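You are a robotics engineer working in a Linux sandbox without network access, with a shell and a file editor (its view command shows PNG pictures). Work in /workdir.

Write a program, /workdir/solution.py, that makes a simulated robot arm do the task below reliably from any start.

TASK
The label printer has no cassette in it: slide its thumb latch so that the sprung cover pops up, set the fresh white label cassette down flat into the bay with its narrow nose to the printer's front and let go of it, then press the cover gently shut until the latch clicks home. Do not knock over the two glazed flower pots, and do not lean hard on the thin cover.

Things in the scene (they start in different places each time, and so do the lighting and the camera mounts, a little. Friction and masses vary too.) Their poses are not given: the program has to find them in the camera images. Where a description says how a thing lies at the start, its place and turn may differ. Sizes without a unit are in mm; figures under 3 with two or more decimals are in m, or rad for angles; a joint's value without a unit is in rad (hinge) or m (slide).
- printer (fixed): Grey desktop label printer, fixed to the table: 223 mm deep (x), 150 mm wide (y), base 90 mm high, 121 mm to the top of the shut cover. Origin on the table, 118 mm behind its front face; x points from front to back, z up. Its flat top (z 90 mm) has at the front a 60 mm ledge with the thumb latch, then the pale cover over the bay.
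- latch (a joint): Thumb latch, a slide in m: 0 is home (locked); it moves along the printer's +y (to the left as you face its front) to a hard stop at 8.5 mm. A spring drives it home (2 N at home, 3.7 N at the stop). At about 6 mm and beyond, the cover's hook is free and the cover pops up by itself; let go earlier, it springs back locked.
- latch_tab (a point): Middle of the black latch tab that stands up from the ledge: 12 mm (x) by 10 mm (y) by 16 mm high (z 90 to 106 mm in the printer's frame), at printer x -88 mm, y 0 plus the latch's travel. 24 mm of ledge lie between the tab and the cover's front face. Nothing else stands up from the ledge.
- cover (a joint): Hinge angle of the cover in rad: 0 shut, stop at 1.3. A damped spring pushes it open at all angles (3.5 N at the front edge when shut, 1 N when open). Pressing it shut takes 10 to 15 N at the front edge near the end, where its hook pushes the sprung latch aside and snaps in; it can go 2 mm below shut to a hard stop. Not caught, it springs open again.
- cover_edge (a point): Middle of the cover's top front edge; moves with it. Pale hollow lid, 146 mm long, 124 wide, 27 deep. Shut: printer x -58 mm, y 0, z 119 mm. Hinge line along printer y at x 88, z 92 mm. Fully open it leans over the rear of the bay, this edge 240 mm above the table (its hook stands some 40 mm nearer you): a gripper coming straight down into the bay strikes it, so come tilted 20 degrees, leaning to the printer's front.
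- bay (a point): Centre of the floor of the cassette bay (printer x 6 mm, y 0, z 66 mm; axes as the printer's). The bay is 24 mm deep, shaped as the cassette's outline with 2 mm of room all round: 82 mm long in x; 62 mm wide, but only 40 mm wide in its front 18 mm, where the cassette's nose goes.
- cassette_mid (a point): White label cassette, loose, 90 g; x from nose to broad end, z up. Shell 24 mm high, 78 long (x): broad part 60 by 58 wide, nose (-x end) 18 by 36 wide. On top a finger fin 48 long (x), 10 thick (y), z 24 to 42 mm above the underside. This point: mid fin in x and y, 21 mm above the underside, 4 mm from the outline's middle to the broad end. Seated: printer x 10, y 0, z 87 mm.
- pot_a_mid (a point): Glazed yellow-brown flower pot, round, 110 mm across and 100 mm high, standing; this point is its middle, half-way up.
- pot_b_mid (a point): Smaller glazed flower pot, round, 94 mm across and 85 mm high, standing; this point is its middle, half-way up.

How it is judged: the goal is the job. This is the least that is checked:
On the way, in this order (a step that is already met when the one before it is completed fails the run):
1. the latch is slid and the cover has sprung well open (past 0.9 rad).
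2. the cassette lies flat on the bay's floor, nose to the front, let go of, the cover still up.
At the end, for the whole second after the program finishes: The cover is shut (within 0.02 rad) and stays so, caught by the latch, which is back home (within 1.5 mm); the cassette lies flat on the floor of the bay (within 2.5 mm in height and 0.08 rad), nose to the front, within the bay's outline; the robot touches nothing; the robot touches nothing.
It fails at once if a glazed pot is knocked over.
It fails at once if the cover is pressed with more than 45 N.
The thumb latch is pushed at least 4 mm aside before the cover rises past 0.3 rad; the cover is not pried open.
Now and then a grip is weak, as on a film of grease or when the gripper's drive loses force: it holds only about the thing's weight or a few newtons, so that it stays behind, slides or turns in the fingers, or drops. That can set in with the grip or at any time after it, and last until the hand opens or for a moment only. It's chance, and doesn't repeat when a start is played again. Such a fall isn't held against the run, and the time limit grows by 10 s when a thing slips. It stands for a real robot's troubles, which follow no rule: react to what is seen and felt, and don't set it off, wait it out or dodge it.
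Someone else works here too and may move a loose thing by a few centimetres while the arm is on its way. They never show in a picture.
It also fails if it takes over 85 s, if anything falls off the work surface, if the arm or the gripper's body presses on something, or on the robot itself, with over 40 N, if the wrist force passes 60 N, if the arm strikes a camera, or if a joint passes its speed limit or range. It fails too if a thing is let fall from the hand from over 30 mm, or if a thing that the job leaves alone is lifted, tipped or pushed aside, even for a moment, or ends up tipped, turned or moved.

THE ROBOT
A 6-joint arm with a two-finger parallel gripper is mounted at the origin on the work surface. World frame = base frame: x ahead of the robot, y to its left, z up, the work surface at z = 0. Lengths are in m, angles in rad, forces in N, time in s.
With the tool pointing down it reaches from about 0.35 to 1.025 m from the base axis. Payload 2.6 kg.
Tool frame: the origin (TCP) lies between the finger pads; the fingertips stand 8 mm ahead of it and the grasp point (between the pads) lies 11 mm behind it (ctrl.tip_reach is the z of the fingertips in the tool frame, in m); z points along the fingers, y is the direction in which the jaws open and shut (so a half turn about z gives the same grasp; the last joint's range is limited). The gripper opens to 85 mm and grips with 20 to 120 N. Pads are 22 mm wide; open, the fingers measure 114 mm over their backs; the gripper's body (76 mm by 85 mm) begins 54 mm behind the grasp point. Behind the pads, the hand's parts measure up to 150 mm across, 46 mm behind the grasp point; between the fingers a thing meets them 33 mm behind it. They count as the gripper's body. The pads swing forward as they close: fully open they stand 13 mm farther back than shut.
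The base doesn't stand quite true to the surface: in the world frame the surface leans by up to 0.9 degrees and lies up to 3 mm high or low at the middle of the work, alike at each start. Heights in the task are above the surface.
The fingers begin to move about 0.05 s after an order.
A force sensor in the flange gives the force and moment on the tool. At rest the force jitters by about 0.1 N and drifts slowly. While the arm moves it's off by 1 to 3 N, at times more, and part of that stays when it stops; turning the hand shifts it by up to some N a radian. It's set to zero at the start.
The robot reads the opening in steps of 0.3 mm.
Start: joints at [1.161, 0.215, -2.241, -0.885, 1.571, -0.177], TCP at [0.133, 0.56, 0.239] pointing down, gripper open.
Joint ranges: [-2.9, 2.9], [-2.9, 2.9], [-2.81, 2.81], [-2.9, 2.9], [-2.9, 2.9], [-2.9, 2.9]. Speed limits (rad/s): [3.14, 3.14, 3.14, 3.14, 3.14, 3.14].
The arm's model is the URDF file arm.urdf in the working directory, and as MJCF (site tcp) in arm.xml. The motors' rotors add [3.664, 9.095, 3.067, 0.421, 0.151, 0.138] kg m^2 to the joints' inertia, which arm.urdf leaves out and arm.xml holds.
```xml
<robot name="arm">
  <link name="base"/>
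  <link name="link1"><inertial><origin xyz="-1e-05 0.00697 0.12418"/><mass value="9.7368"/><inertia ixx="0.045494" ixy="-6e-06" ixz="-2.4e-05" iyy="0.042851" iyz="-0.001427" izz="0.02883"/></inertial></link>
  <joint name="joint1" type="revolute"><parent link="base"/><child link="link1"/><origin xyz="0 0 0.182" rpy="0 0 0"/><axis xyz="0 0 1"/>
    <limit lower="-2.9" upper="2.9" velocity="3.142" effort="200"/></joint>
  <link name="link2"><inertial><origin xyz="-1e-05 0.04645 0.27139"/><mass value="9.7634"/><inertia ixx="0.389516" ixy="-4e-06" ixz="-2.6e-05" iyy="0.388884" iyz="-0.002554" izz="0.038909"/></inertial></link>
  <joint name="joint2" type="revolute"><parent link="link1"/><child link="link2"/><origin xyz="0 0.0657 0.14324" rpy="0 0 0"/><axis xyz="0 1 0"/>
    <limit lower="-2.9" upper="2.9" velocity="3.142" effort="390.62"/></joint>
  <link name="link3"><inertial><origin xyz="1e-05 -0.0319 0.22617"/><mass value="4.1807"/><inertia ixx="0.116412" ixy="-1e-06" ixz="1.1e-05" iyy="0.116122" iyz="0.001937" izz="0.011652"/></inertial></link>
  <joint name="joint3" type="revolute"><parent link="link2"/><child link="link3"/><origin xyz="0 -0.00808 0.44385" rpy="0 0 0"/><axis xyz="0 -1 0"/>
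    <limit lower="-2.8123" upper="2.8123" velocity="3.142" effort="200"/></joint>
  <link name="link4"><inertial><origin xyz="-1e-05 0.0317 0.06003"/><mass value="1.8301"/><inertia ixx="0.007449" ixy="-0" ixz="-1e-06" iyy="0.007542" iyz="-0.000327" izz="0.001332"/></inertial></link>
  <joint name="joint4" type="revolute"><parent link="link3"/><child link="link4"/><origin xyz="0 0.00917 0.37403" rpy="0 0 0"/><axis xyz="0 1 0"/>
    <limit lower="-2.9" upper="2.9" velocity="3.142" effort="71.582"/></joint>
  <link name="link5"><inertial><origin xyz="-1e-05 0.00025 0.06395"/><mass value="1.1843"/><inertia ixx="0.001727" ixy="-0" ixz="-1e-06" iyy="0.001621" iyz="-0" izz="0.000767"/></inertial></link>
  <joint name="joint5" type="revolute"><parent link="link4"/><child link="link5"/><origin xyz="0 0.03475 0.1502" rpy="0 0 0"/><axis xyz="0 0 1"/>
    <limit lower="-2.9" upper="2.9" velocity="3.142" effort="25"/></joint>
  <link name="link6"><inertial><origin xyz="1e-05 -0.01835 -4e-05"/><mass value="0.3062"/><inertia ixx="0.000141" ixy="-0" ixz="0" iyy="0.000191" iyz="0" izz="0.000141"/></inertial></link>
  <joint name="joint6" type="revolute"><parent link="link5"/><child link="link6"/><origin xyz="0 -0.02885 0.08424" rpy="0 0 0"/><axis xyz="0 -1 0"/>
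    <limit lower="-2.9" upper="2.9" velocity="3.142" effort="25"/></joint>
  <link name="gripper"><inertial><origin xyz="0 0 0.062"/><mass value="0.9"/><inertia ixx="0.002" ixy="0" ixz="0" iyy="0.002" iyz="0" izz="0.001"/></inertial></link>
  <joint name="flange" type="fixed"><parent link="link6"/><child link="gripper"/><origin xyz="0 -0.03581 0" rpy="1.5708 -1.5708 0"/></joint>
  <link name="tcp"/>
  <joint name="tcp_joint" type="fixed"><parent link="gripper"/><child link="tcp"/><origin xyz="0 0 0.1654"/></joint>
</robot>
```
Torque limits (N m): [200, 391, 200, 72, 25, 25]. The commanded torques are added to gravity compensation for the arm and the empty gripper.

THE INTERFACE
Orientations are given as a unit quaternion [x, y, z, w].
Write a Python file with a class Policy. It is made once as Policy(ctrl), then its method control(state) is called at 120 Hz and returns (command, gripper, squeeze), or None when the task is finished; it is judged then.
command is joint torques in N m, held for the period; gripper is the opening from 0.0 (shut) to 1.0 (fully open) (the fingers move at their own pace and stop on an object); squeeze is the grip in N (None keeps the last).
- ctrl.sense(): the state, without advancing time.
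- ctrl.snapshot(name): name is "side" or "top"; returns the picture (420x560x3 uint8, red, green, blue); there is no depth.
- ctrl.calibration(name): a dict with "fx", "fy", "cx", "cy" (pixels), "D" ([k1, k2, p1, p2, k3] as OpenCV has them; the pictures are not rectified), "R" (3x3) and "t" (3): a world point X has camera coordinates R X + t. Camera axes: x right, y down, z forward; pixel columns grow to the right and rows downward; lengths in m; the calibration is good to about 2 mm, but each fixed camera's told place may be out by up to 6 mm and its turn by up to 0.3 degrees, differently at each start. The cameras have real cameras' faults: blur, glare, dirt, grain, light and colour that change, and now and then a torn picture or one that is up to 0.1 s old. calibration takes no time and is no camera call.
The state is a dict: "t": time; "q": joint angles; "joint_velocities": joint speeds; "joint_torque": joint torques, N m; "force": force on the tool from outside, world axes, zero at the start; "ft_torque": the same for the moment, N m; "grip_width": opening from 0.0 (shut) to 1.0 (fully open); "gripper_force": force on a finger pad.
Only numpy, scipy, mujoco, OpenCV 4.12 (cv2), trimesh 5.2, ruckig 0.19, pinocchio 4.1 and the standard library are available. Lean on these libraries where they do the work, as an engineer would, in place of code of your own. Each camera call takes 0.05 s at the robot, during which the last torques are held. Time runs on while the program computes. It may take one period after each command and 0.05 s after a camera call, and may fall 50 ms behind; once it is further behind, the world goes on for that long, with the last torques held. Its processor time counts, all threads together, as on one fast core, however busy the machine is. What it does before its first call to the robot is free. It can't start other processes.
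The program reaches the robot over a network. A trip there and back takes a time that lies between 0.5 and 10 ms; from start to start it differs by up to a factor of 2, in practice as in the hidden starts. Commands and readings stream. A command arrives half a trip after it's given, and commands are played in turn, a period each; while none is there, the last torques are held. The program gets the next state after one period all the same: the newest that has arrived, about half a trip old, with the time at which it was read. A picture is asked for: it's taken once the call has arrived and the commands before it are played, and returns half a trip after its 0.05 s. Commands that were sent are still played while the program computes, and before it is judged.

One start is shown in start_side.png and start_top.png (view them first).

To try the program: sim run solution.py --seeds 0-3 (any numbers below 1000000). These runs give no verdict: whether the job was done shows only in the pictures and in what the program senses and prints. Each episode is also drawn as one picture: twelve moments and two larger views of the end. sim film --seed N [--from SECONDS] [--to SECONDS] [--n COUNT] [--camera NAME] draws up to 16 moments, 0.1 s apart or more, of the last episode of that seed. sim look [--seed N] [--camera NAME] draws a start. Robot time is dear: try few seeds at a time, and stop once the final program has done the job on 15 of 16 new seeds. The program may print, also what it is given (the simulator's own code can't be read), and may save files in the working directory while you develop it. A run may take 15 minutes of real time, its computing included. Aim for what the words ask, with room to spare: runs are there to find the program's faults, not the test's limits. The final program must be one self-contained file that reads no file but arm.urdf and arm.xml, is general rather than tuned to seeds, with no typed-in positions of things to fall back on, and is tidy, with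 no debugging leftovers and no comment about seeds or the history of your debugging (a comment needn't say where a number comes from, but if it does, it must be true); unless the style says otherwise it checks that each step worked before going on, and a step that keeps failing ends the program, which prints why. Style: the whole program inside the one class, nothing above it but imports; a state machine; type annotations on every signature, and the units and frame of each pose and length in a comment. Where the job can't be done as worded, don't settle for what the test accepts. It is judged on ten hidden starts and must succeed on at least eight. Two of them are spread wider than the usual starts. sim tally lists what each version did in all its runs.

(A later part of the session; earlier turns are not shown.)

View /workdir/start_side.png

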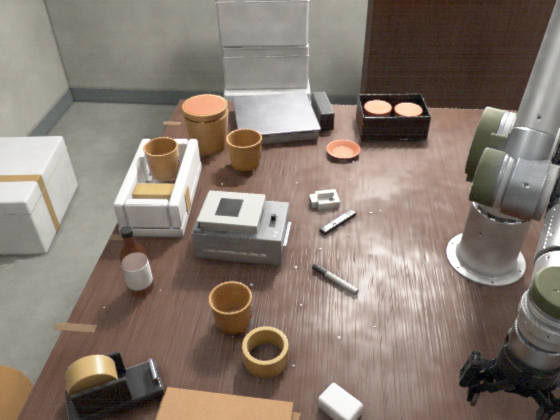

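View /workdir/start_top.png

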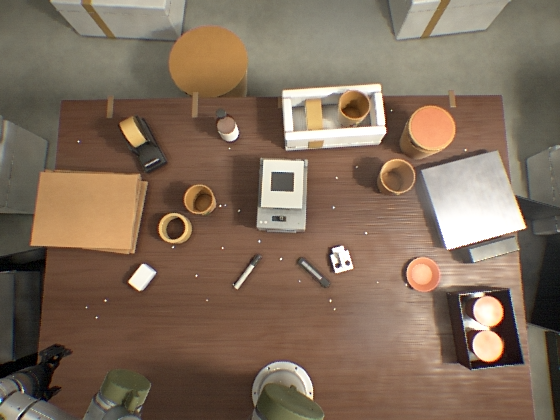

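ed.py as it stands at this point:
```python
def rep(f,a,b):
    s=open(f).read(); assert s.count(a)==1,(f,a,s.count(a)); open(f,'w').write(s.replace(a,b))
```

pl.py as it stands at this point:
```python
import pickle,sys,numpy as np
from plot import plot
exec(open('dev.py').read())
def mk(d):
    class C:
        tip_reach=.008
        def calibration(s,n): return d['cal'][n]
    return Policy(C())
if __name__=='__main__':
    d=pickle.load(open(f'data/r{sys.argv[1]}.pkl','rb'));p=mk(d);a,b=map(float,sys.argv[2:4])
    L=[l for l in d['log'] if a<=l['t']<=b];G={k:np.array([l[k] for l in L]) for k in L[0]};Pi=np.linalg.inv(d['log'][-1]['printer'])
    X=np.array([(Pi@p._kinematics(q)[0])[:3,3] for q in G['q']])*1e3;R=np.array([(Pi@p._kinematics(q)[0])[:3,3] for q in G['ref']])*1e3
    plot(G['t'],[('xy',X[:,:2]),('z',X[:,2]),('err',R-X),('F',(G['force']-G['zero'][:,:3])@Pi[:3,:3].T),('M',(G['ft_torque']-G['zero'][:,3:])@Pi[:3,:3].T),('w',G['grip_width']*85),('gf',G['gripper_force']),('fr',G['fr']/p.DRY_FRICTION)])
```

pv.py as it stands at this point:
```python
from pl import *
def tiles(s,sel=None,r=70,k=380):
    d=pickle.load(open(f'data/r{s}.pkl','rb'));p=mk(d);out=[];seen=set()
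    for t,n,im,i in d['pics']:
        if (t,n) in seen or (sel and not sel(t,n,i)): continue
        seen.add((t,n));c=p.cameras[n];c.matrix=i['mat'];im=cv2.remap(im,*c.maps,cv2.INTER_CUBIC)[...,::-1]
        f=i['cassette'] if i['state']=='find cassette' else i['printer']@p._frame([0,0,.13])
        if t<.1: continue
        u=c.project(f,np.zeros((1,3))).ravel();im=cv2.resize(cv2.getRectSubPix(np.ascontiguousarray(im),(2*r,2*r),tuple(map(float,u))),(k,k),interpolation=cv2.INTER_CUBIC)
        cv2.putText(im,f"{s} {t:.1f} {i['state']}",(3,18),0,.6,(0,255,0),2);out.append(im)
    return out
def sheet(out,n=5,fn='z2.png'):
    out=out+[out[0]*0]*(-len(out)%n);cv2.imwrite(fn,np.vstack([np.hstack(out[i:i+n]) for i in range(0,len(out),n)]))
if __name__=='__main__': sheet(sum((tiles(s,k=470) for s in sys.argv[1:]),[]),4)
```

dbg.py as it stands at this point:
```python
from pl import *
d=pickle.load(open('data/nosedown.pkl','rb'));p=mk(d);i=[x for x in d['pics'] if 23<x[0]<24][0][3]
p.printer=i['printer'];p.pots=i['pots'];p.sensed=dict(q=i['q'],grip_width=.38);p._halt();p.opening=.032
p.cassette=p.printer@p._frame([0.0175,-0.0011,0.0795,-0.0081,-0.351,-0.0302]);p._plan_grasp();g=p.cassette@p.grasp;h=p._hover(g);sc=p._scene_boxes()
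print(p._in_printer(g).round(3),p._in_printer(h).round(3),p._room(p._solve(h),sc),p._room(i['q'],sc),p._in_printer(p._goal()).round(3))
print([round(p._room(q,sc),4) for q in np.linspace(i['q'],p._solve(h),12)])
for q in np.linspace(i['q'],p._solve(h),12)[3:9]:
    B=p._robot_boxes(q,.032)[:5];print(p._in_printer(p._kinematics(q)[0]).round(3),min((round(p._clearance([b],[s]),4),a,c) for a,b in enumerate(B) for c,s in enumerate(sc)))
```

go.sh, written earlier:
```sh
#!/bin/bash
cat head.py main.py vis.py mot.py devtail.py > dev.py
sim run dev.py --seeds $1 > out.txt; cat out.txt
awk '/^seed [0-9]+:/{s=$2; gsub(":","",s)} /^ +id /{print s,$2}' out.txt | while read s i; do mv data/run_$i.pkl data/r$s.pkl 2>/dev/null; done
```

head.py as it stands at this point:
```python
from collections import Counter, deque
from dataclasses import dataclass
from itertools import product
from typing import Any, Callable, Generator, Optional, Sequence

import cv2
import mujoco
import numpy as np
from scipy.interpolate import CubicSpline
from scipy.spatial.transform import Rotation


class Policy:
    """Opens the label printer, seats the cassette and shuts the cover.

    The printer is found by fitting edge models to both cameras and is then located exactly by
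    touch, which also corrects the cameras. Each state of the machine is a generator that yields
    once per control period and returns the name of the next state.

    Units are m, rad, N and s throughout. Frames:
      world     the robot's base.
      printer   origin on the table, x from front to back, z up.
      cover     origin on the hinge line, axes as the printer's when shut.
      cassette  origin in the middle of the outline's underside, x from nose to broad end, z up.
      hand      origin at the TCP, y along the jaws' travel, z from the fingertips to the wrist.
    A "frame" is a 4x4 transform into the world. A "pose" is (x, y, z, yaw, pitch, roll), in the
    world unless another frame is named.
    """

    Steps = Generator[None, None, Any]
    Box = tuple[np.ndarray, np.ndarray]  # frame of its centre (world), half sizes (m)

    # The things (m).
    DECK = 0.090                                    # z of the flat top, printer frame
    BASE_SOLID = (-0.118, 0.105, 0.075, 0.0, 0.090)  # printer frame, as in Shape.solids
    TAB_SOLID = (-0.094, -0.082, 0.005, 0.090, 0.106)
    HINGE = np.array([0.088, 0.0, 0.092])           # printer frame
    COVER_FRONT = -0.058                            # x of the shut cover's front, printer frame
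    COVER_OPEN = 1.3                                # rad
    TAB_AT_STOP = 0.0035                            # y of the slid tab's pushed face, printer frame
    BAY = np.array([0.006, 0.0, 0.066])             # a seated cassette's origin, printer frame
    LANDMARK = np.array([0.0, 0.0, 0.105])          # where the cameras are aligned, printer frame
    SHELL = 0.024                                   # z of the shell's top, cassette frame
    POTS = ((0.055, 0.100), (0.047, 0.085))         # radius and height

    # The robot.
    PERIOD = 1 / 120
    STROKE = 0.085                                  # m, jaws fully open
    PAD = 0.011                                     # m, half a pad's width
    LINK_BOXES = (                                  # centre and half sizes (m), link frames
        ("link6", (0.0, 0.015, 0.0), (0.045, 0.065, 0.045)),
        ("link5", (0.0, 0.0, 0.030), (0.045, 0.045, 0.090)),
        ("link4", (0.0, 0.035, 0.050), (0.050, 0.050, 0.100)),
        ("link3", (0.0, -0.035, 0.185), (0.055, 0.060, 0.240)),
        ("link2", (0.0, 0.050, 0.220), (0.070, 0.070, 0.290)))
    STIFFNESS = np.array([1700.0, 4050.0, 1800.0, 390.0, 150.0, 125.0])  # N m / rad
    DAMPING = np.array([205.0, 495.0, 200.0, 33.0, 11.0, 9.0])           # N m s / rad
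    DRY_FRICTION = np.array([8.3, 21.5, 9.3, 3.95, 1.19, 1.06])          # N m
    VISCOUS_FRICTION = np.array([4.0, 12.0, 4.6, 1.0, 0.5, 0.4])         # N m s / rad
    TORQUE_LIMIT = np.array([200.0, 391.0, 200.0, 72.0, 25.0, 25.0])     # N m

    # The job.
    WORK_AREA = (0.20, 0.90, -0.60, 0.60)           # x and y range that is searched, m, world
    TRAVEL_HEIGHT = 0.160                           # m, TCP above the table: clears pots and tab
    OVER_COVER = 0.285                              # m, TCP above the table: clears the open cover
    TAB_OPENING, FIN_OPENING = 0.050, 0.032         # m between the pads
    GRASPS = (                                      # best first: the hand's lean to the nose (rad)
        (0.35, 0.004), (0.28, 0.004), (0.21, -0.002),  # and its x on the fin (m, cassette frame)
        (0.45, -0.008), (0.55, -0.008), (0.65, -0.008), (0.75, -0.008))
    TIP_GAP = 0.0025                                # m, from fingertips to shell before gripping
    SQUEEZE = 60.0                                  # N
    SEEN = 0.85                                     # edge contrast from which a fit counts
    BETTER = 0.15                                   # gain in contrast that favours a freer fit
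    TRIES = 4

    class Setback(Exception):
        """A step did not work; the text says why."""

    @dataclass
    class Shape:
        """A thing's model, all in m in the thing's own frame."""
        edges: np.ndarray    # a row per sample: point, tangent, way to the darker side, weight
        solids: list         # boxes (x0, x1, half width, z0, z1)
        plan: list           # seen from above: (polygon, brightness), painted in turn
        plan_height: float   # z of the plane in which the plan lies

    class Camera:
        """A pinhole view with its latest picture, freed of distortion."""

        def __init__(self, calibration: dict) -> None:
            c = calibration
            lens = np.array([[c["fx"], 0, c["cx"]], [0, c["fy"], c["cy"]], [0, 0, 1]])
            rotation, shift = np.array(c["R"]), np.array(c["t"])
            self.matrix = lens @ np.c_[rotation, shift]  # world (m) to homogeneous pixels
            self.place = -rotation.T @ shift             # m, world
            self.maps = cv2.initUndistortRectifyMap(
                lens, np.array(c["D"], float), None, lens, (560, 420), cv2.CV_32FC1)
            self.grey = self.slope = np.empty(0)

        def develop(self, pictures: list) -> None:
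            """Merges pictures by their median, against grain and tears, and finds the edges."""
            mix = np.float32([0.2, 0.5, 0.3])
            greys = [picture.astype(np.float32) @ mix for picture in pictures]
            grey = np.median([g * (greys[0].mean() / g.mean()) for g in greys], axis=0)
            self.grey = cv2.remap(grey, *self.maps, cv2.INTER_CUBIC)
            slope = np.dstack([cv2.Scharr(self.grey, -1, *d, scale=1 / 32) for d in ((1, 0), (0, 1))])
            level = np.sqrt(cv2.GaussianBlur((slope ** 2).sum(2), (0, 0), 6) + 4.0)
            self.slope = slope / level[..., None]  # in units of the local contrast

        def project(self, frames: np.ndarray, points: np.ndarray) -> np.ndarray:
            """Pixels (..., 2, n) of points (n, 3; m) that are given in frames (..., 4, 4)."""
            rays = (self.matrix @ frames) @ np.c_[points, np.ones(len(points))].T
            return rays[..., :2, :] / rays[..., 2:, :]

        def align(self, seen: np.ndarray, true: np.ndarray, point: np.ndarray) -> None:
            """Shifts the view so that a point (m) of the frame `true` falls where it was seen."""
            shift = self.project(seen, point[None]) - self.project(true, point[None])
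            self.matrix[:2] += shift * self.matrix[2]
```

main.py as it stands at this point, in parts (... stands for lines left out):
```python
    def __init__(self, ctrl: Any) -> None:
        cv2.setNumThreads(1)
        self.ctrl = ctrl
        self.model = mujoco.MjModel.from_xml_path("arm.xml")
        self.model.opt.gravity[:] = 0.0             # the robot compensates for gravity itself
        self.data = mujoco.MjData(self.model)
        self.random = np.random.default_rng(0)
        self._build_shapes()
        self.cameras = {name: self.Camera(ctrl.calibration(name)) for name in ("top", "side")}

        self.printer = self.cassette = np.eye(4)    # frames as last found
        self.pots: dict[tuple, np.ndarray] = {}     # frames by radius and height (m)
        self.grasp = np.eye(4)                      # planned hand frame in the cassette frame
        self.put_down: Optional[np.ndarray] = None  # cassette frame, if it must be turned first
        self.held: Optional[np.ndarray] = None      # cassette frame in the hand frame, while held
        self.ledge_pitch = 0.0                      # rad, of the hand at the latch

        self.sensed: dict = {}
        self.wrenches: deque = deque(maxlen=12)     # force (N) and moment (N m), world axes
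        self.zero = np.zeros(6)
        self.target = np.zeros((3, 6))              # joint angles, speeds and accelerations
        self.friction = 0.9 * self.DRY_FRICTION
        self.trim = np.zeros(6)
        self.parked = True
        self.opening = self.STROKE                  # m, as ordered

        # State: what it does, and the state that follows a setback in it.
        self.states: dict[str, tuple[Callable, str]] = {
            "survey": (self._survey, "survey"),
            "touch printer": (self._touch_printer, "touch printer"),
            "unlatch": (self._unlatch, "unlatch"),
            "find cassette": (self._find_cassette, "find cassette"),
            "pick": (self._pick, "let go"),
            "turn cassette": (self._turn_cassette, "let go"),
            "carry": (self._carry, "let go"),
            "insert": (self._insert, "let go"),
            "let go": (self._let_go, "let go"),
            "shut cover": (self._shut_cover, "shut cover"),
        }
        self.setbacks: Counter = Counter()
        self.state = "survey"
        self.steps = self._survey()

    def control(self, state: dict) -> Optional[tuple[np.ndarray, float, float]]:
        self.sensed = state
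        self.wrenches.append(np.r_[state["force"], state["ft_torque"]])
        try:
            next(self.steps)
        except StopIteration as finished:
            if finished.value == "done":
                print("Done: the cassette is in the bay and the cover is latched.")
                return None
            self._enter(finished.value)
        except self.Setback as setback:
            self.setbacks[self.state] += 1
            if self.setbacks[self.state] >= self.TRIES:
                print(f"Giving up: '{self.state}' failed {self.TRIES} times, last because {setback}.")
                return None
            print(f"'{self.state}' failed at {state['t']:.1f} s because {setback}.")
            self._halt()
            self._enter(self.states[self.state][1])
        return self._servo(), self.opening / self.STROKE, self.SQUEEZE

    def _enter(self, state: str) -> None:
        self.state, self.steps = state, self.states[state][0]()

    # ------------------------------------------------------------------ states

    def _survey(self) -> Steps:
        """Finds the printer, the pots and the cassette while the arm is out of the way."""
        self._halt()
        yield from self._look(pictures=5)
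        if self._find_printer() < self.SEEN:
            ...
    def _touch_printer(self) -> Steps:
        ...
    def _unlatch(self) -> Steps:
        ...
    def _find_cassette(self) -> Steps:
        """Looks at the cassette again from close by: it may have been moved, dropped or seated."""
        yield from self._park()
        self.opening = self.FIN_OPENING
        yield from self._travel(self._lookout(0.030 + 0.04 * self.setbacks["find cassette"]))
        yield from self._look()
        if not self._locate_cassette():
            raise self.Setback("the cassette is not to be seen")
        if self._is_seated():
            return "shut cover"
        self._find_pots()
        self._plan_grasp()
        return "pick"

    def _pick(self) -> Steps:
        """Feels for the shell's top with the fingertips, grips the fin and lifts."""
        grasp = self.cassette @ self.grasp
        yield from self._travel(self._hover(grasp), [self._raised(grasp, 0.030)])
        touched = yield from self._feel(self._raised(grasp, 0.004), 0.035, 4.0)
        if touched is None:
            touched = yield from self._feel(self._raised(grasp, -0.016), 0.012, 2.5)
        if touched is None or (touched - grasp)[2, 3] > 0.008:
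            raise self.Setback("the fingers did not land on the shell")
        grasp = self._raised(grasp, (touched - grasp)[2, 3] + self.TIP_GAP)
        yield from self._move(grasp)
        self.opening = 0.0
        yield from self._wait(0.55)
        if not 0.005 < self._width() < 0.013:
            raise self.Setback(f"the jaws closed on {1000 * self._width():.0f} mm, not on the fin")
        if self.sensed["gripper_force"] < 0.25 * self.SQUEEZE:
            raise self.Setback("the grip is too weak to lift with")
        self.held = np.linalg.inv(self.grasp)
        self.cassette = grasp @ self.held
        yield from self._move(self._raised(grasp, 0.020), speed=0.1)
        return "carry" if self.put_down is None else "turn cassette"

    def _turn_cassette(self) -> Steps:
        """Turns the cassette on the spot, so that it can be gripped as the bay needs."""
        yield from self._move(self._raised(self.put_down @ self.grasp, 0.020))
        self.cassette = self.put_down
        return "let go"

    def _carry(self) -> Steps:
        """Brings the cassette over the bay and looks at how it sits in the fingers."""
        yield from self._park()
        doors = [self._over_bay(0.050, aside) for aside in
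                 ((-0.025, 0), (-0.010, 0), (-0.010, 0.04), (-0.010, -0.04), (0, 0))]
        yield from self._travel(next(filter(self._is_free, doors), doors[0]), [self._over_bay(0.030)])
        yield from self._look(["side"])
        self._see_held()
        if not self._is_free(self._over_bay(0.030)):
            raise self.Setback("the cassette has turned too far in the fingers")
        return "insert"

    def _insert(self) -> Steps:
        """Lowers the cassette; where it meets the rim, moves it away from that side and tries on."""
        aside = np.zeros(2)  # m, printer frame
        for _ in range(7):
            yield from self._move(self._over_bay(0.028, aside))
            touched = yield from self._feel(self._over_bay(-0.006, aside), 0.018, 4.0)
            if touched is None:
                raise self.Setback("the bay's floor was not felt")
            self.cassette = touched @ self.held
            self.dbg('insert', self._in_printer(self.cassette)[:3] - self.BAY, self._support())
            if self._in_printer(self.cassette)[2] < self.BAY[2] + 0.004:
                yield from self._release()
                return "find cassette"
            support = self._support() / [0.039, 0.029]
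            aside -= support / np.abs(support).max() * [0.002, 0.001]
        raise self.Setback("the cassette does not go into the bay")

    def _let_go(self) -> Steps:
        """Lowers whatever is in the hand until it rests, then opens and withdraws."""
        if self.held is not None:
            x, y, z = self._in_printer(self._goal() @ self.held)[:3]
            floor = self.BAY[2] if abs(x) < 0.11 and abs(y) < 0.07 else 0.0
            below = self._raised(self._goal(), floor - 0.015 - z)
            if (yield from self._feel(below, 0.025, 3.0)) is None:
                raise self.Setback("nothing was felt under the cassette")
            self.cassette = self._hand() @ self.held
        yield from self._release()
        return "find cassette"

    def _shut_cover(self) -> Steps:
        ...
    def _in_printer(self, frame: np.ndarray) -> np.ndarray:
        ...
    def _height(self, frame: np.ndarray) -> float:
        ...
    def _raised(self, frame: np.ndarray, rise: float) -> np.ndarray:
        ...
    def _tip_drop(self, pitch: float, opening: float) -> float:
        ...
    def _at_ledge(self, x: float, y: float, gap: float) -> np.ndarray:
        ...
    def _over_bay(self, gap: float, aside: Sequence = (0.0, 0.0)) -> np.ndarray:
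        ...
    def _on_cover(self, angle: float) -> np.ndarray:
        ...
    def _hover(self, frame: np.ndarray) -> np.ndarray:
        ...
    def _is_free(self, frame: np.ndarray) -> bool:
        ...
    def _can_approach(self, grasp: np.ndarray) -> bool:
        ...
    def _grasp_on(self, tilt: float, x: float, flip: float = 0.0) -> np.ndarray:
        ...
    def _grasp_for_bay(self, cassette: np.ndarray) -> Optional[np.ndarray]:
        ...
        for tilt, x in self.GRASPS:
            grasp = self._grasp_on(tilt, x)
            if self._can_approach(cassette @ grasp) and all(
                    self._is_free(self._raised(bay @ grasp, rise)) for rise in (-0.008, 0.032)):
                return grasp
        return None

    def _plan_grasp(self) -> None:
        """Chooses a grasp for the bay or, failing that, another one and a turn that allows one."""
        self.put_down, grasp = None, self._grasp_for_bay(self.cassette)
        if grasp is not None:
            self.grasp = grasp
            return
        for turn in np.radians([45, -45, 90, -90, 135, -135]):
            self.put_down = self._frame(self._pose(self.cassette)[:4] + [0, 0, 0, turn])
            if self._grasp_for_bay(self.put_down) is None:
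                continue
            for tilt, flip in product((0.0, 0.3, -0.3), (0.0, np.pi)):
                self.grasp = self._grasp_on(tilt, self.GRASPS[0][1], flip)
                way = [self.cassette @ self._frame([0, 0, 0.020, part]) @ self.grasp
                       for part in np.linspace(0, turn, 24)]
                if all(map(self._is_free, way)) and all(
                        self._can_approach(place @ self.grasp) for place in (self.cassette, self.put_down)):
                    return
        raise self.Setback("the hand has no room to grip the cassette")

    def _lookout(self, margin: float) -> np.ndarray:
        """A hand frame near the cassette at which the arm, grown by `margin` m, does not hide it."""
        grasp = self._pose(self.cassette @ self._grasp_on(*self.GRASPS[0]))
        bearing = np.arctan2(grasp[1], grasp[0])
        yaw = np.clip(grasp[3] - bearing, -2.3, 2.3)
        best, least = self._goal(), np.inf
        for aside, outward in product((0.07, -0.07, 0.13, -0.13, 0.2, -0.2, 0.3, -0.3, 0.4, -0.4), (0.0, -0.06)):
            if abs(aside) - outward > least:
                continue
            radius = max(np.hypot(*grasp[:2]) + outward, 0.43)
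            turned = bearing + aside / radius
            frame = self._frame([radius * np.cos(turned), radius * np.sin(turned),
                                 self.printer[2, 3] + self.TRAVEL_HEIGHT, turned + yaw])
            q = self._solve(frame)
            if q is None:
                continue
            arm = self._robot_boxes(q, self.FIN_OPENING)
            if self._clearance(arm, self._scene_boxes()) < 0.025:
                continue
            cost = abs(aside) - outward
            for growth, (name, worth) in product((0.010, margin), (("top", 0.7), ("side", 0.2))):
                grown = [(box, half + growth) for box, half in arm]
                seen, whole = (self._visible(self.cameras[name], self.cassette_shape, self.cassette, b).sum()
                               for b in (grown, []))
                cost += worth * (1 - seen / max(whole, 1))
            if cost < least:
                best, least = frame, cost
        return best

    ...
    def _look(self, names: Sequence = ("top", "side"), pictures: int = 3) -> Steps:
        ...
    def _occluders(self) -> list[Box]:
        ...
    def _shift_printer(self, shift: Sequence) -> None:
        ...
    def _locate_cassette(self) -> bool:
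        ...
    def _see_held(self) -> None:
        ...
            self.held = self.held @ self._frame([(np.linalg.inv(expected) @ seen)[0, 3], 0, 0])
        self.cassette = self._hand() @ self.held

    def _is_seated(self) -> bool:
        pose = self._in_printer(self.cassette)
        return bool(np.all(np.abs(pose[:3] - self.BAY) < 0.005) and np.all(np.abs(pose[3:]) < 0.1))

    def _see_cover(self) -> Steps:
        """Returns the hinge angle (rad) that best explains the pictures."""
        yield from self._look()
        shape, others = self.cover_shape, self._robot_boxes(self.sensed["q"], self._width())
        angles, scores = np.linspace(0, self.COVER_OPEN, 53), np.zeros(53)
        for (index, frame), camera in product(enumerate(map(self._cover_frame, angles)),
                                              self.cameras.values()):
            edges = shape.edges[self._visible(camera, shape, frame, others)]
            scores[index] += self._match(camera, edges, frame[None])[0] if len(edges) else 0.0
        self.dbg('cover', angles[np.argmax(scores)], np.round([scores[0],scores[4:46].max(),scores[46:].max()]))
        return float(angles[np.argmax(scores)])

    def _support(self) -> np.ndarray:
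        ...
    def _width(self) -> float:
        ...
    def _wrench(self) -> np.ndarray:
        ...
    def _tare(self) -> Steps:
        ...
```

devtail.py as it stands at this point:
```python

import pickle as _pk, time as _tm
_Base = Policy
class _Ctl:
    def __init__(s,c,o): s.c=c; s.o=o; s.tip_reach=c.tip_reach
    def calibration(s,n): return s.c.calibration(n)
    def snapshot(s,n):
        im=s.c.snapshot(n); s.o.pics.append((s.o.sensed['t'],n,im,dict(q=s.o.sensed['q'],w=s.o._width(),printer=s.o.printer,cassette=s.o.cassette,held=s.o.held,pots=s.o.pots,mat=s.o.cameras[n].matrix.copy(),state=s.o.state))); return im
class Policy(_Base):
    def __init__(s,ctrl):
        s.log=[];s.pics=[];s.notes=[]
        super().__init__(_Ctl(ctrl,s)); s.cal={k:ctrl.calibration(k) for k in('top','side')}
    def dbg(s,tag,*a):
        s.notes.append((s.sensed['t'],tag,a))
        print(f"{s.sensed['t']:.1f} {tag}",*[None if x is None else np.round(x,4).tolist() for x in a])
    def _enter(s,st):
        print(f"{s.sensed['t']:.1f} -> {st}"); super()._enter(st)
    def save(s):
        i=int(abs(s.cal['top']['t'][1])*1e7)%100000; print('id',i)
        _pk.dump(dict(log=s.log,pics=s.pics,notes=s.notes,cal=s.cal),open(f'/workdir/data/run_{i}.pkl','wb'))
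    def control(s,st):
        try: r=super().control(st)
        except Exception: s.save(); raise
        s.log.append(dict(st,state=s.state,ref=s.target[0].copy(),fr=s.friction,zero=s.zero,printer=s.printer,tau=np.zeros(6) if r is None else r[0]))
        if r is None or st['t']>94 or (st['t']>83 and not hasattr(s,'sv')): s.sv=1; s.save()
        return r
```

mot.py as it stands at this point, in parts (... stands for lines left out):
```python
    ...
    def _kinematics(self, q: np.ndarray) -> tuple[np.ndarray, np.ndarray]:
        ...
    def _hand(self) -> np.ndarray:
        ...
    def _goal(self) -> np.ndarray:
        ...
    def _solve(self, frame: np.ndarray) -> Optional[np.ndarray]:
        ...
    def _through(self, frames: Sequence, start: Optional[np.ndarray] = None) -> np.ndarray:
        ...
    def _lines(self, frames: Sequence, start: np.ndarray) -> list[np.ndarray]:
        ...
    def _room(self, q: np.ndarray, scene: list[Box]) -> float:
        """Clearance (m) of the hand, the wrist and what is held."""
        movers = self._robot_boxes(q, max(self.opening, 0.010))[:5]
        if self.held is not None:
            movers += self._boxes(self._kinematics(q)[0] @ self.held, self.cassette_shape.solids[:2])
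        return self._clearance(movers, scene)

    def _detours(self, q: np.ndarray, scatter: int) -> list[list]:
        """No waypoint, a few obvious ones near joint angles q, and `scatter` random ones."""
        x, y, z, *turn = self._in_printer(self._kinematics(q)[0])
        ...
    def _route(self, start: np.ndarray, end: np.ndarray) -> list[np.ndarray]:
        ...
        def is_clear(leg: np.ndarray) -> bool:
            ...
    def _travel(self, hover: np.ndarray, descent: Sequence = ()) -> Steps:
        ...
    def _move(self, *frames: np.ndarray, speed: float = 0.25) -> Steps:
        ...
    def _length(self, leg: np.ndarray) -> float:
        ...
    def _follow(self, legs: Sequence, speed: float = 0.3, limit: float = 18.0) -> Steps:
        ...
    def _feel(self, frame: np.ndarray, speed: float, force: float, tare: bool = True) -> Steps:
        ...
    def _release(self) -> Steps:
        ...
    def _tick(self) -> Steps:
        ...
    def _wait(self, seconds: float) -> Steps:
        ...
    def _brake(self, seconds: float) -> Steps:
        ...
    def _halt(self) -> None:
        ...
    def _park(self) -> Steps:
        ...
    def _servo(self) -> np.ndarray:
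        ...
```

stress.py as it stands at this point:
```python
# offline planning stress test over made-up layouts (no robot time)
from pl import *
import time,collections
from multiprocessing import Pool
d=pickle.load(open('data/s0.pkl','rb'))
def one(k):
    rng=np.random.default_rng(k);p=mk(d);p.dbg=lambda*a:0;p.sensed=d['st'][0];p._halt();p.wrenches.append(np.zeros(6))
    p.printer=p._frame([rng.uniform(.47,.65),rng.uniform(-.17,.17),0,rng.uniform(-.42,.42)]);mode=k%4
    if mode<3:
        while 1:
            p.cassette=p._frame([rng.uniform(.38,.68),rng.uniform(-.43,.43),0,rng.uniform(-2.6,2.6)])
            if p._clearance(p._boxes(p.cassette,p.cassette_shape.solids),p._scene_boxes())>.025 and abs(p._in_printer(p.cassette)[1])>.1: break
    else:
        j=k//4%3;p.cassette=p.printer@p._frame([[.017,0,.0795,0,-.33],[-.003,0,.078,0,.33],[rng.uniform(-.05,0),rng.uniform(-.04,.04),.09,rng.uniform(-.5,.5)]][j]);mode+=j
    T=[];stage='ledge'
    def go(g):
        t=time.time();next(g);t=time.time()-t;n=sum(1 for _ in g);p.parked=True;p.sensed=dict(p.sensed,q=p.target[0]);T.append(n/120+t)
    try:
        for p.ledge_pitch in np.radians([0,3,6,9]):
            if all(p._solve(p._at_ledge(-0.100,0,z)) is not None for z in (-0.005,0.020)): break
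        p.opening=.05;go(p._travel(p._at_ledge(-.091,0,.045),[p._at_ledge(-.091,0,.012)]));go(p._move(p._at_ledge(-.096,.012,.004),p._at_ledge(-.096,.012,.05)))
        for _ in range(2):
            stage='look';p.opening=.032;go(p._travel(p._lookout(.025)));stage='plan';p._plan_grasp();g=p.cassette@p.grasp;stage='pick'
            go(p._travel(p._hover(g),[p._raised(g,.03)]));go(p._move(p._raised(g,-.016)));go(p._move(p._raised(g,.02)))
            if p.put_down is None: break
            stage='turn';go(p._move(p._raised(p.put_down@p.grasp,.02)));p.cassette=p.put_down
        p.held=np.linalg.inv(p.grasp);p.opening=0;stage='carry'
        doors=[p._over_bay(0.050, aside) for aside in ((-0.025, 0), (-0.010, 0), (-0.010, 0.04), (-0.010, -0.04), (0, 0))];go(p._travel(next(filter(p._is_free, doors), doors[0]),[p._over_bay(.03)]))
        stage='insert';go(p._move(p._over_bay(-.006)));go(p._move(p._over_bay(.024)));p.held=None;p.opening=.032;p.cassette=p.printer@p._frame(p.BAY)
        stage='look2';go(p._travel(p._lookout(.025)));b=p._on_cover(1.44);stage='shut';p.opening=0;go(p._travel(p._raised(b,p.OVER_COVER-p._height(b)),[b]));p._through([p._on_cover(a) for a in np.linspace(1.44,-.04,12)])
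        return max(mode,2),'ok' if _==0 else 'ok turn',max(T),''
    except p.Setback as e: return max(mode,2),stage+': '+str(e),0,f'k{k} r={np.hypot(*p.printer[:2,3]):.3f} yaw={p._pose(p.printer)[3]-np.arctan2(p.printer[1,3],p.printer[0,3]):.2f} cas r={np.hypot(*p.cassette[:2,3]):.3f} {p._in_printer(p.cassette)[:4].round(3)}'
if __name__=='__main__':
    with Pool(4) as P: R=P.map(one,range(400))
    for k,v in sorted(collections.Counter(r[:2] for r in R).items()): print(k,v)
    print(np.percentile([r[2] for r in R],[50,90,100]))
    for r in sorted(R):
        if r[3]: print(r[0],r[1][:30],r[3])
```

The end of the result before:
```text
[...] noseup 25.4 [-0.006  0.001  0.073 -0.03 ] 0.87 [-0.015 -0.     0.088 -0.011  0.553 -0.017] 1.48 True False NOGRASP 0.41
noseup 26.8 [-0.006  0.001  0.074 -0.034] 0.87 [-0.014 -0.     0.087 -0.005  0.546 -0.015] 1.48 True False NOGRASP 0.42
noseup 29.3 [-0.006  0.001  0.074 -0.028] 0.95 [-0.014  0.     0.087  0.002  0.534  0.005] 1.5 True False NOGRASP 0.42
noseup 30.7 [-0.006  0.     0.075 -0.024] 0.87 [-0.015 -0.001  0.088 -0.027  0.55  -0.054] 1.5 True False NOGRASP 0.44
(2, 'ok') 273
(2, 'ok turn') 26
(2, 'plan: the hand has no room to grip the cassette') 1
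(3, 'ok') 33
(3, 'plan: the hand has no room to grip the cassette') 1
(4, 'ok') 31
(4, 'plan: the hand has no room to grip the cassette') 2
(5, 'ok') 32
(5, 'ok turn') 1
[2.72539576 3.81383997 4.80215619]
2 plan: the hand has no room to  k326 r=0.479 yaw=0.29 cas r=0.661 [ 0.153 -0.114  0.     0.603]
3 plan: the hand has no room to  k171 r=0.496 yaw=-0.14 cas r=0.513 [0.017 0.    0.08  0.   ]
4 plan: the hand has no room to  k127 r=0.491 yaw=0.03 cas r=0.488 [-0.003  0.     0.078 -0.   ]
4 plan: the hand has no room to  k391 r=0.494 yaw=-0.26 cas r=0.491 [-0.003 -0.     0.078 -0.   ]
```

```bash
cd /workdir; python - <<'E'
from ed import rep
rep('head.py','(0.45, -0.008), (0.55, -0.008), (0.65, -0.008), (0.75, -0.008))','(0.45, -0.008), (0.55, -0.008))')
rep('head.py','    TRIES = 4\n','    TRIES = 4                                       # setbacks in one state that end the program\n    VISITS = 10                                     # entries to one state that end the program\n')
rep('main.py','np.all(np.abs(pose[3:]) < 0.1))','np.all(np.abs(pose[3:]) < 0.15))')
rep('main.py','''            "let go": (self._let_go''','''            "nudge": (self._nudge, "let go"),
            "let go": (self._let_go''')
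rep('main.py','''            return "shut cover"
''','''            return "shut cover"
        if self._is_nose_up() and self.visits["nudge"] < 2:
            return "nudge"
''')
rep('main.py','''    def _let_go(self)''','''    def _nudge(self) -> Steps:
        """Slides a cassette that has fallen into the bay nose up backwards, off the rim."""
        self.opening = 0.0
        yield from self._travel(self._at_ledge(-0.067, 0, 0.060), [self._at_ledge(-0.067, 0, 0.040)])
        if (yield from self._feel(self._at_ledge(-0.067, 0, 0.007), 0.030, 4.0)) is not None:
            raise self.Setback("there is no room in front of the cassette's nose")
        yield from self._feel(self._at_ledge(-0.043, 0, 0.007), 0.015, 6.0)
        yield from self._move(self._at_ledge(-0.055, 0, 0.015))
        return "find cassette"

    def _let_go(self)''')
rep('main.py','''    def _see_cover(''','''    def _is_nose_up(self) -> bool:
        """Whether the cassette's broad end is in the bay and its nose on the rim."""
        x, y, z, yaw, pitch, _ = self._in_printer(self.cassette)
        return -0.025 < x < 0.006 and abs(y) < 0.006 and z > self.BAY[2] and abs(yaw) < 0.2 < pitch

    def _see_cover(''')
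s=open('main.py').read();i=s.index('        self.setbacks: Counter');j=s.index('    # ------------------------------------------------------------------ states')
open('main.py','w').write(s[:i]+'''        self.setbacks: Counter = Counter()
        self.visits: Counter = Counter()
        self._enter("survey")

    def control(self, state: dict) -> Optional[tuple[np.ndarray, float, float]]:
        self.sensed = state
        self.wrenches.append(np.r_[state["force"], state["ft_torque"]])
        try:
            next(self.steps)
        except StopIteration as finished:
            if finished.value == "done":
                print("Done: the cassette is in the bay and the cover is latched.")
                return None
            self._enter(finished.value)
        except self.Setback as setback:
            self.setbacks[self.state] += 1
            if self.setbacks[self.state] >= self.TRIES:
                print(f"Giving up: '{self.state}' failed {self.TRIES} times, last because {setback}.")
                return None
            print(f"'{self.state}' failed at {state['t']:.1f} s because {setback}.")
            self._halt()
            self._enter(self.states[self.state][1])
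        if self.visits[self.state] >= self.VISITS:
            print(f"Giving up: the job keeps coming back to '{self.state}'.")
            return None
        return self._servo(), self.opening / self.STROKE, self.SQUEEZE

    def _enter(self, state: str) -> None:
        self.visits[state] += 1
        self.state, self.steps = state, self.states[state][0]()

'''+s[j:])
rep('devtail0.py','''print(f"{s.sensed['t']:.1f} -> {st}")''','''print(f"{s.sensed.get('t',0):.1f} -> {st}")''')
E
(cat devtail0.py; echo "MODES={59586:('rim',-.019,0,0)}"; cat inj.py) > devtail.py; ./go.sh 3,9,0,2 | grep -v -E "shift|drawn|-> (touch|unlatch|survey|pick|carry|insert|shut)"
```

```text
seed 3: ran (40.99 s, 3.61 s of it while the program computed)
  peaks (forces smoothed over 0.04 s; joint_speed as a share of its limit): {'wrist_N': 7.41, 'joint_speed': 0.62}; upsets: ['cassette was moved 25 mm at 2.7 s']
  printed:
    0.0 cassette [-0.1069, -0.2687, 0.0004, -1.0274, 0.0, 0.0] 1.6514 [-0.1067, -0.2701, -0.0002, -1.0214, -0.0511, -0.0205] 1.6683
    9.7 cover 1.3 [-4.0, 94.0, 314.0]
    9.7 -> find cassette
    11.4 cassette [-0.1186, -0.2468, -0.0004, -1.027, 0.0, 0.0] 1.6606 [-0.1187, -0.2476, -0.0006, -1.0245, -0.0354, -0.0251] 1.6769
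    18.6 inhand [0.0006, 0.0, 0.0013, 0.0, -0.0042, -0.0] 1.2873 [0.0003, 0.0, 0.0014, -0.0, 0.0082, -0.0] 1.2901
    19.0 -> let go
    20.1 -> find cassette
    21.3 cassette [-0.0058, 0.0006, 0.0729, -0.0324, 0.0, 0.0] 0.8735 [-0.0147, -0.0004, 0.0879, -0.0076, 0.5526, -0.0257] 1.4912
    21.3 -> nudge
    26.1 -> find cassette
    27.4 cassette [0.0064, 0.0003, 0.0734, -0.0186, 0.0, 0.0] 0.8815 [-0.0034, -0.0003, 0.0831, -0.015, 0.4249, -0.0278] 1.4284
    27.4 -> nudge
    32.2 -> find cassette
    33.6 cassette [0.009, 0.0003, 0.073, -0.0146, 0.0, 0.0] 0.9715 [0.0007, -0.0, 0.0811, 0.0003, 0.3921, -0.0017] 1.4021
    'find cassette' failed at 33.6 s because the hand has no room to grip the cassette.
    33.6 -> find cassette
    35.1 cassette [0.009, 0.0004, 0.073, -0.0122, 0.0, 0.0] 0.9774 [0.0004, -0.0001, 0.0816, -0.0051, 0.3985, -0.0091] 1.4087
    'find cassette' failed at 35.1 s because the hand has no room to grip the cassette.
    35.1 -> find cassette
    37.0 cassette [0.0089, 0.0002, 0.0729, -0.0184, 0.0, 0.0] 0.9783 [0.0004, -0.0001, 0.0814, -0.0028, 0.4002, -0.0051] 1.4012
    'find cassette' failed at 37.0 s because the hand has no room to grip the cassette.
    37.0 -> find cassette
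    38.7 cassette [0.009, 0.0003, 0.073, -0.0143, 0.0, 0.0] 0.9755 [0.0005, 0.0001, 0.0815, 0.0007, 0.398, -0.0007] 1.4002
    Giving up: 'find cassette' failed 4 times, last because the hand has no room to grip the cassette.
    id 59586
seed 9: ran (32.09 s, 1.02 s of it while the program computed)
  peaks (forces smoothed over 0.04 s; joint_speed as a share of its limit): {'wrist_N': 14.92, 'joint_speed': 0.5}; upsets: ['cassette was moved 22 mm at 2.0 s']
  printed:
    0.0 cassette [-0.0601, 0.3637, 0.0092, 1.2564, 0.0, 0.0] 1.4791 [-0.0601, 0.3645, 0.0091, 1.256, -0.0327, 0.0115] 1.5095
    9.0 cover 1.3 [-19.0, 78.0, 233.0]
    9.0 -> find cassette
    11.0 cassette [-0.0803, 0.3572, 0.0063, 1.2652, 0.0, 0.0] 1.5293 [-0.0795, 0.3575, 0.0064, 1.269, -0.0273, -0.0265] 1.5277
    18.0 inhand [0.0005, -0.0, 0.0021, 0.0, -0.0026, -0.0] 1.4177 [0.0004, -0.0, 0.0021, -0.0, 0.0021, -0.0] 1.419
    20.2 insert [0.0003, -0.0001, -0.001] [-0.0341, 0.0181]
    20.9 -> find cassette
    22.2 cassette [0.0064, -0.0007, 0.0662, 0.0041, 0.0, 0.0] 1.4586 [0.0064, -0.0008, 0.0663, 0.0006, -0.0067, -0.0105] 1.4614
    29.1 press [-0.0314, 0.0001, 0.1243]
    30.4 cover 0.025 [218.0, 117.0, -3.0]
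    Done: the cassette is in the bay and the cover is latched.
    id 40777
seed 0: ran (35.96 s, 0.99 s of it while the program computed)
  peaks (forces smoothed over 0.04 s; joint_speed as a share of its limit): {'wrist_N': 17.51, 'joint_speed': 0.65}
  printed:
    0.0 cassette [-0.0361, -0.2616, -0.0008, 2.4305, 0.0, 0.0] 1.666 [-0.0366, -0.2616, -0.001, 2.424, -0.0186, 0.0134] 1.672
    9.1 cover 1.3 [-5.0, 55.0, 193.0]
    9.1 -> find cassette
    12.2 cassette [-0.0363, -0.2615, 0.0, 2.4296, 0.0, 0.0] 1.7052 [-0.0367, -0.2617, -0.0002, 2.426, -0.0168, 0.015] 1.7108
    21.6 inhand [-0.0025, 0.0, 0.0022, 0.0, -0.0274, -0.0] 1.2866 [-0.0021, 0.0, 0.0017, 0.0, -0.0406, -0.0] 1.2825
    23.9 insert [0.0003, -0.0001, -0.0013] [-0.052, 0.0095]
    24.6 -> find cassette
    26.2 cassette [0.0062, 0.0005, 0.0661, -0.0118, 0.0, 0.0] 1.4902 [0.0062, 0.0005, 0.0659, -0.0092, -0.0001, 0.0107] 1.5272
    33.0 press [-0.0314, 0.0, 0.124]
    34.2 cover 0.025 [272.0, 176.0, 55.0]
    Done: the cassette is in the bay and the cover is latched.
    id 67800
seed 2: ran (31.97 s, 0.95 s of it while the program computed)
  peaks (forces smoothed over 0.04 s; joint_speed as a share of its limit): {'wrist_N': 17.62, 'joint_speed': 0.51}; upsets: ['cassette was moved 19 mm at 10.2 s']
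  printed:
    0.0 cassette [-0.01, -0.2056, -0.0006, -0.0365, 0.0, 0.0] 1.635 [-0.0094, -0.2062, -0.0007, -0.0363, -0.0294, -0.025] 1.6473
    9.4 cover 1.3 [-29.0, 47.0, 148.0]
    9.4 -> find cassette
    11.1 cassette [0.0078, -0.21, -0.0006, -0.037, 0.0, 0.0] 1.5734 [0.0081, -0.2106, -0.0005, -0.0395, -0.0187, -0.031] 1.5839
    17.9 inhand [-0.0002, -0.0, 0.0026, -0.0, -0.0091, 0.0] 1.2606 [0.0001, -0.0, 0.0025, -0.0, -0.02, 0.0] 1.2639
    20.2 insert [0.0001, -0.0001, -0.0018] [0.0186, 0.0449]
    20.8 -> find cassette
    22.1 cassette [0.0076, 0.0001, 0.0662, -0.0009, 0.0, 0.0] 1.5061 [0.0069, -0.0, 0.0668, -0.0125, 0.0139, -0.019] 1.4697
    29.0 press [-0.0315, 0.0002, 0.1241]
    30.3 cover 0.025 [195.0, 123.0, 25.0]
    Done: the cassette is in the bay and the cover is latched.
    id 89685
4 run
```

```bash
cd /workdir; python - <<'E'
from pl import *
d=pickle.load(open('data/r3.pkl','rb'));p=mk(d);p.printer=d['log'][-1]['printer']
for a,b,k in((24.2,25.95,14),(30.8,32.05,10)):
  for l in [l for l in d['log'] if a<l['t']<b][::k]:
    print(l['t'],(p._in_printer(p._kinematics(l['q'])[0])[:3]*1e3).round(1),((l['force']-l['zero'][:3])@p.printer[:3,:3]).round(1))
from pv import *
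sheet(tiles(3,lambda t,n,i:21<t<34 and n=='side',r=40,k=480),3)
E
```

View /workdir/z2.png

```text
0.0 -> survey
24.2083 [-67.2   0.  101.7] [-0.6 -0.1 -0.6]
24.325 [-6.55e+01 -1.00e-01  1.02e+02] [-0.2  0.1 -0.2]
24.4417 [-63.8   0.  102.1] [-0.4 -0.2 -0.1]
24.5583 [-6.22e+01  1.00e-01  1.02e+02] [-0.2 -0.  -0.3]
24.675 [-6.050e+01  1.000e-01  1.019e+02] [ 0.  -0.3 -0.4]
24.7917 [-5.880e+01  1.000e-01  1.019e+02] [-0.7 -0.2 -0.5]
24.9083 [-57.    0.  102.1] [-1.2 -0.2 -0.2]
25.025 [-55.4   0.  102. ] [-1.   0.3 -0.1]
25.1417 [-53.6   0.  102. ] [-1.3 -0.1 -0. ]
25.2583 [-51.8   0.  102.1] [-1.  -0.4 -0.4]
25.375 [-50.    0.  102.1] [-1.  -0.3 -0.3]
25.4917 [-48.2   0.  102.2] [-1.2 -0.3 -0.3]
25.6083 [-46.5   0.  102.2] [-1.3 -0.3 -0.3]
25.725 [-44.7   0.  102.3] [-1.4 -0.2  0. ]
25.8417 [-42.9   0.  102.4] [-0.9 -0.3 -0.3]
30.8083 [-60.7   0.  102. ] [-0.5  0.6 -0.5]
30.8917 [-59.4   0.  102.1] [-0.1  0.2 -0.1]
30.975 [-58.2   0.  102.1] [-0.4  0.4  0.1]
31.0583 [-56.9   0.  102.1] [ 0.1  0.1 -0.3]
31.1417 [-55.7   0.  102.1] [-0.2  0.1 -0.4]
31.225 [-54.5   0.  102.1] [-0.3  0.1 -0.5]
31.3083 [-53.2   0.  102.1] [-0.4  0.3 -0.5]
31.3917 [-52.    0.  102.1] [-0.5  0.4 -0.6]
31.475 [-50.7   0.  102.1] [-0.4  0.5 -0.6]
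31.5583 [-49.5   0.  102.2] [-0.4  0.5 -0.7]
31.6417 [-48.3   0.  102.1] [-1.  -0.  -0.4]
31.725 [-47.1   0.  102.1] [-0.6  0.1 -0.4]
31.8083 [-45.8   0.  102.2] [-1.2  0.  -0.5]
31.8917 [-44.6   0.  102.3] [-1.4  0.  -0.5]
31.975 [-44.2   0.  101.7] [-6.1  0.1  0.4]
0.0 -> survey
```

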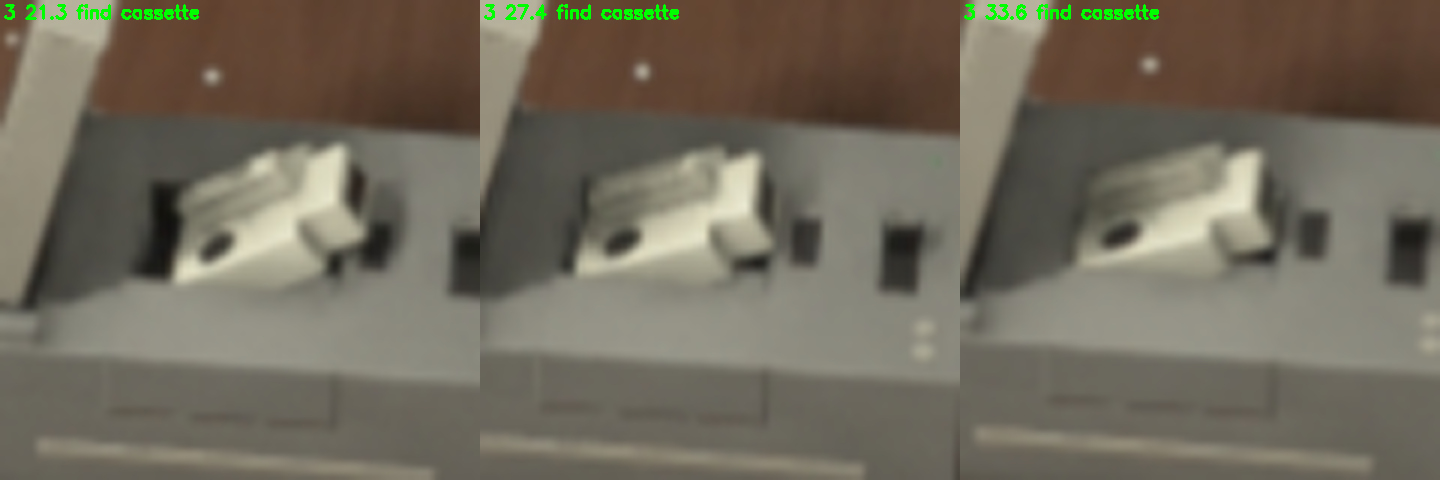

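```bash
cd /workdir; cat > dbg.py <<'E'
from pl import *
d=pickle.load(open('data/r3.pkl','rb'));p=mk(d);p.sensed=d['log'][-1];p._halt();p.opening=.032
for r in (.5,.533,.57,.61):
  p.printer=p._frame([r,0,0,.05]);bay=p.printer@p._frame(p.BAY)
  for c in ([-0.0147,0,0.0879,0,0.5526],[0.0005,0,.0815,0,.4]):
    cas=p.printer@p._frame(c)
    print(r,c[4],[(t,int(p._can_approach(cas@g)),int(all(p._is_free(p._raised(bay@g,z)) for z in(-.008,.032)))) for t in(.45,.55,.65,.75,.85,.95) for g in [p._grasp_on(t,-.008)]])
E
python dbg.py
```

```text
0.0 -> survey
0.5 0.5526 [(0.45, 0, 1), (0.55, 0, 0), (0.65, 0, 0), (0.75, 1, 0), (0.85, 1, 0), (0.95, 1, 0)]
0.5 0.4 [(0.45, 0, 1), (0.55, 0, 0), (0.65, 1, 0), (0.75, 1, 0), (0.85, 1, 0), (0.95, 1, 0)]
0.533 0.5526 [(0.45, 0, 1), (0.55, 0, 1), (0.65, 0, 0), (0.75, 1, 0), (0.85, 1, 0), (0.95, 1, 0)]
0.533 0.4 [(0.45, 0, 1), (0.55, 0, 1), (0.65, 1, 0), (0.75, 1, 0), (0.85, 1, 0), (0.95, 1, 0)]
0.57 0.5526 [(0.45, 0, 1), (0.55, 0, 1), (0.65, 0, 1), (0.75, 1, 0), (0.85, 1, 0), (0.95, 1, 0)]
0.57 0.4 [(0.45, 0, 1), (0.55, 0, 1), (0.65, 1, 1), (0.75, 1, 0), (0.85, 1, 0), (0.95, 1, 0)]
0.61 0.5526 [(0.45, 0, 1), (0.55, 0, 1), (0.65, 0, 1), (0.75, 1, 1), (0.85, 1, 0), (0.95, 1, 0)]
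0.61 0.4 [(0.45, 0, 1), (0.55, 0, 1), (0.65, 1, 1), (0.75, 1, 1), (0.85, 1, 0), (0.95, 1, 0)]
```

```bash
cd /workdir; python - <<'E'
from ed import rep
def cut(f,a,b,new=''):
    s=open(f).read();i=s.index(a);j=s.index(b,i);open(f,'w').write(s[:i]+new+s[j:])
cut('main.py','    def _nudge(','    def _let_go(')
cut('main.py','    def _is_nose_up(','    def _see_cover(')
rep('main.py','''        if self._is_nose_up() and self.visits["nudge"] < 2:
            return "nudge"
''','')
rep('main.py','''            "nudge": (self._nudge, "let go"),\n''','')
rep('main.py','"turn cassette": (self._turn_cassette,','"set aside": (self._set_aside,')
rep('main.py','else "turn cassette"','else "set aside"')
rep('main.py','if it must be turned first','if it must be moved first')
cut('main.py','    def _turn_cassette(','    def _carry(','''    def _set_aside(self) -> Steps:
        """Takes the cassette to where it can be gripped afresh, as the bay needs."""
        place = self.put_down @ self.grasp
        yield from self._travel(self._hover(place), [self._raised(place, 0.012)])
        return "let go"

''')
cut('main.py','''        if self.held is not None:
            x, y, z =''','''        yield from self._release()''','''        if self.held is not None:
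            yield from self._tare()
            while (yield from self._feel(self._raised(self._goal(), -0.025), 0.020, 3.0, tare=False)) is None:
                if self._height(self._goal() @ self.held) < -0.010:
                    raise self.Setback("nothing was felt under the cassette")
            self.cassette = self._hand() @ self.held
''')
cut('main.py','    def _plan_grasp(','    def _lookout(','''    def _plan_grasp(self) -> None:
        """Chooses a grasp for the bay or, failing that, any grasp and a better place to start from.

        Such places are the same spot on the table, turned, and the flat top beside the latch.
        """
        self.put_down, grasp = None, self._grasp_for_bay(self.cassette)
        if grasp is not None:
            self.grasp = grasp
            return
        places = [self.printer @ self._frame([x, 0.050 * side, self.DECK, -side * np.pi / 2])
                  for x, side in product((-0.060, -0.030), (1, -1))]
        if self._height(self.cassette) < 0.015:
            places = [self._frame(self._pose(self.cassette)[:4] + [0, 0, 0, turn])
                      for turn in np.radians([45, -45, 90, -90])] + places
        grasps = [self._grasp_on(tilt, x, flip) for (tilt, x), flip in product(self.SPARE_GRASPS, (0, np.pi))]
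        grasps = [grasp for grasp in grasps if self._can_approach(self.cassette @ grasp)]
        for place, grasp in product(places, grasps):
            if self._can_approach(place @ grasp) and self._grasp_for_bay(place) is not None:
                self.put_down, self.grasp = place, grasp
                return
        raise self.Setback("the hand has no room to grip the cassette")

''')
rep('head.py','    TIP_GAP =','    SPARE_GRASPS = ((0.0, 0.004), (0.3, 0.004), (-0.3, 0.004), (0.65, -0.006), (0.8, -0.006))\n    TIP_GAP =')
rep('stress.py',"go(p._move(p._raised(p.put_down@p.grasp,.02)));p.cassette=p.put_down","p.held=np.linalg.inv(p.grasp);p.opening=0;pl=p.put_down@p.grasp;go(p._travel(p._hover(pl),[p._raised(pl,.012)]));p.held=None;go(p._move(p._raised(pl,.025)));p.cassette=p.put_down")
rep('stress.py',"[-.003,0,.078,0,.33]","[[-.0147,0,.0879,0,.55],[.0005,0,.0815,0,.4]][k//12%2]")
E
cp devtail0.py devtail.py; cat head.py main.py vis.py mot.py devtail.py > dev.py; OMP_NUM_THREADS=1 python stress.py | grep -v survey
```

```text
(2, 'ok') 273
(2, 'ok turn') 27
(3, 'ok') 33
(3, 'ok turn') 1
(4, 'ok turn') 33
(5, 'ok') 32
(5, 'ok turn') 1
[2.74160728 3.84397889 5.99304865]
```

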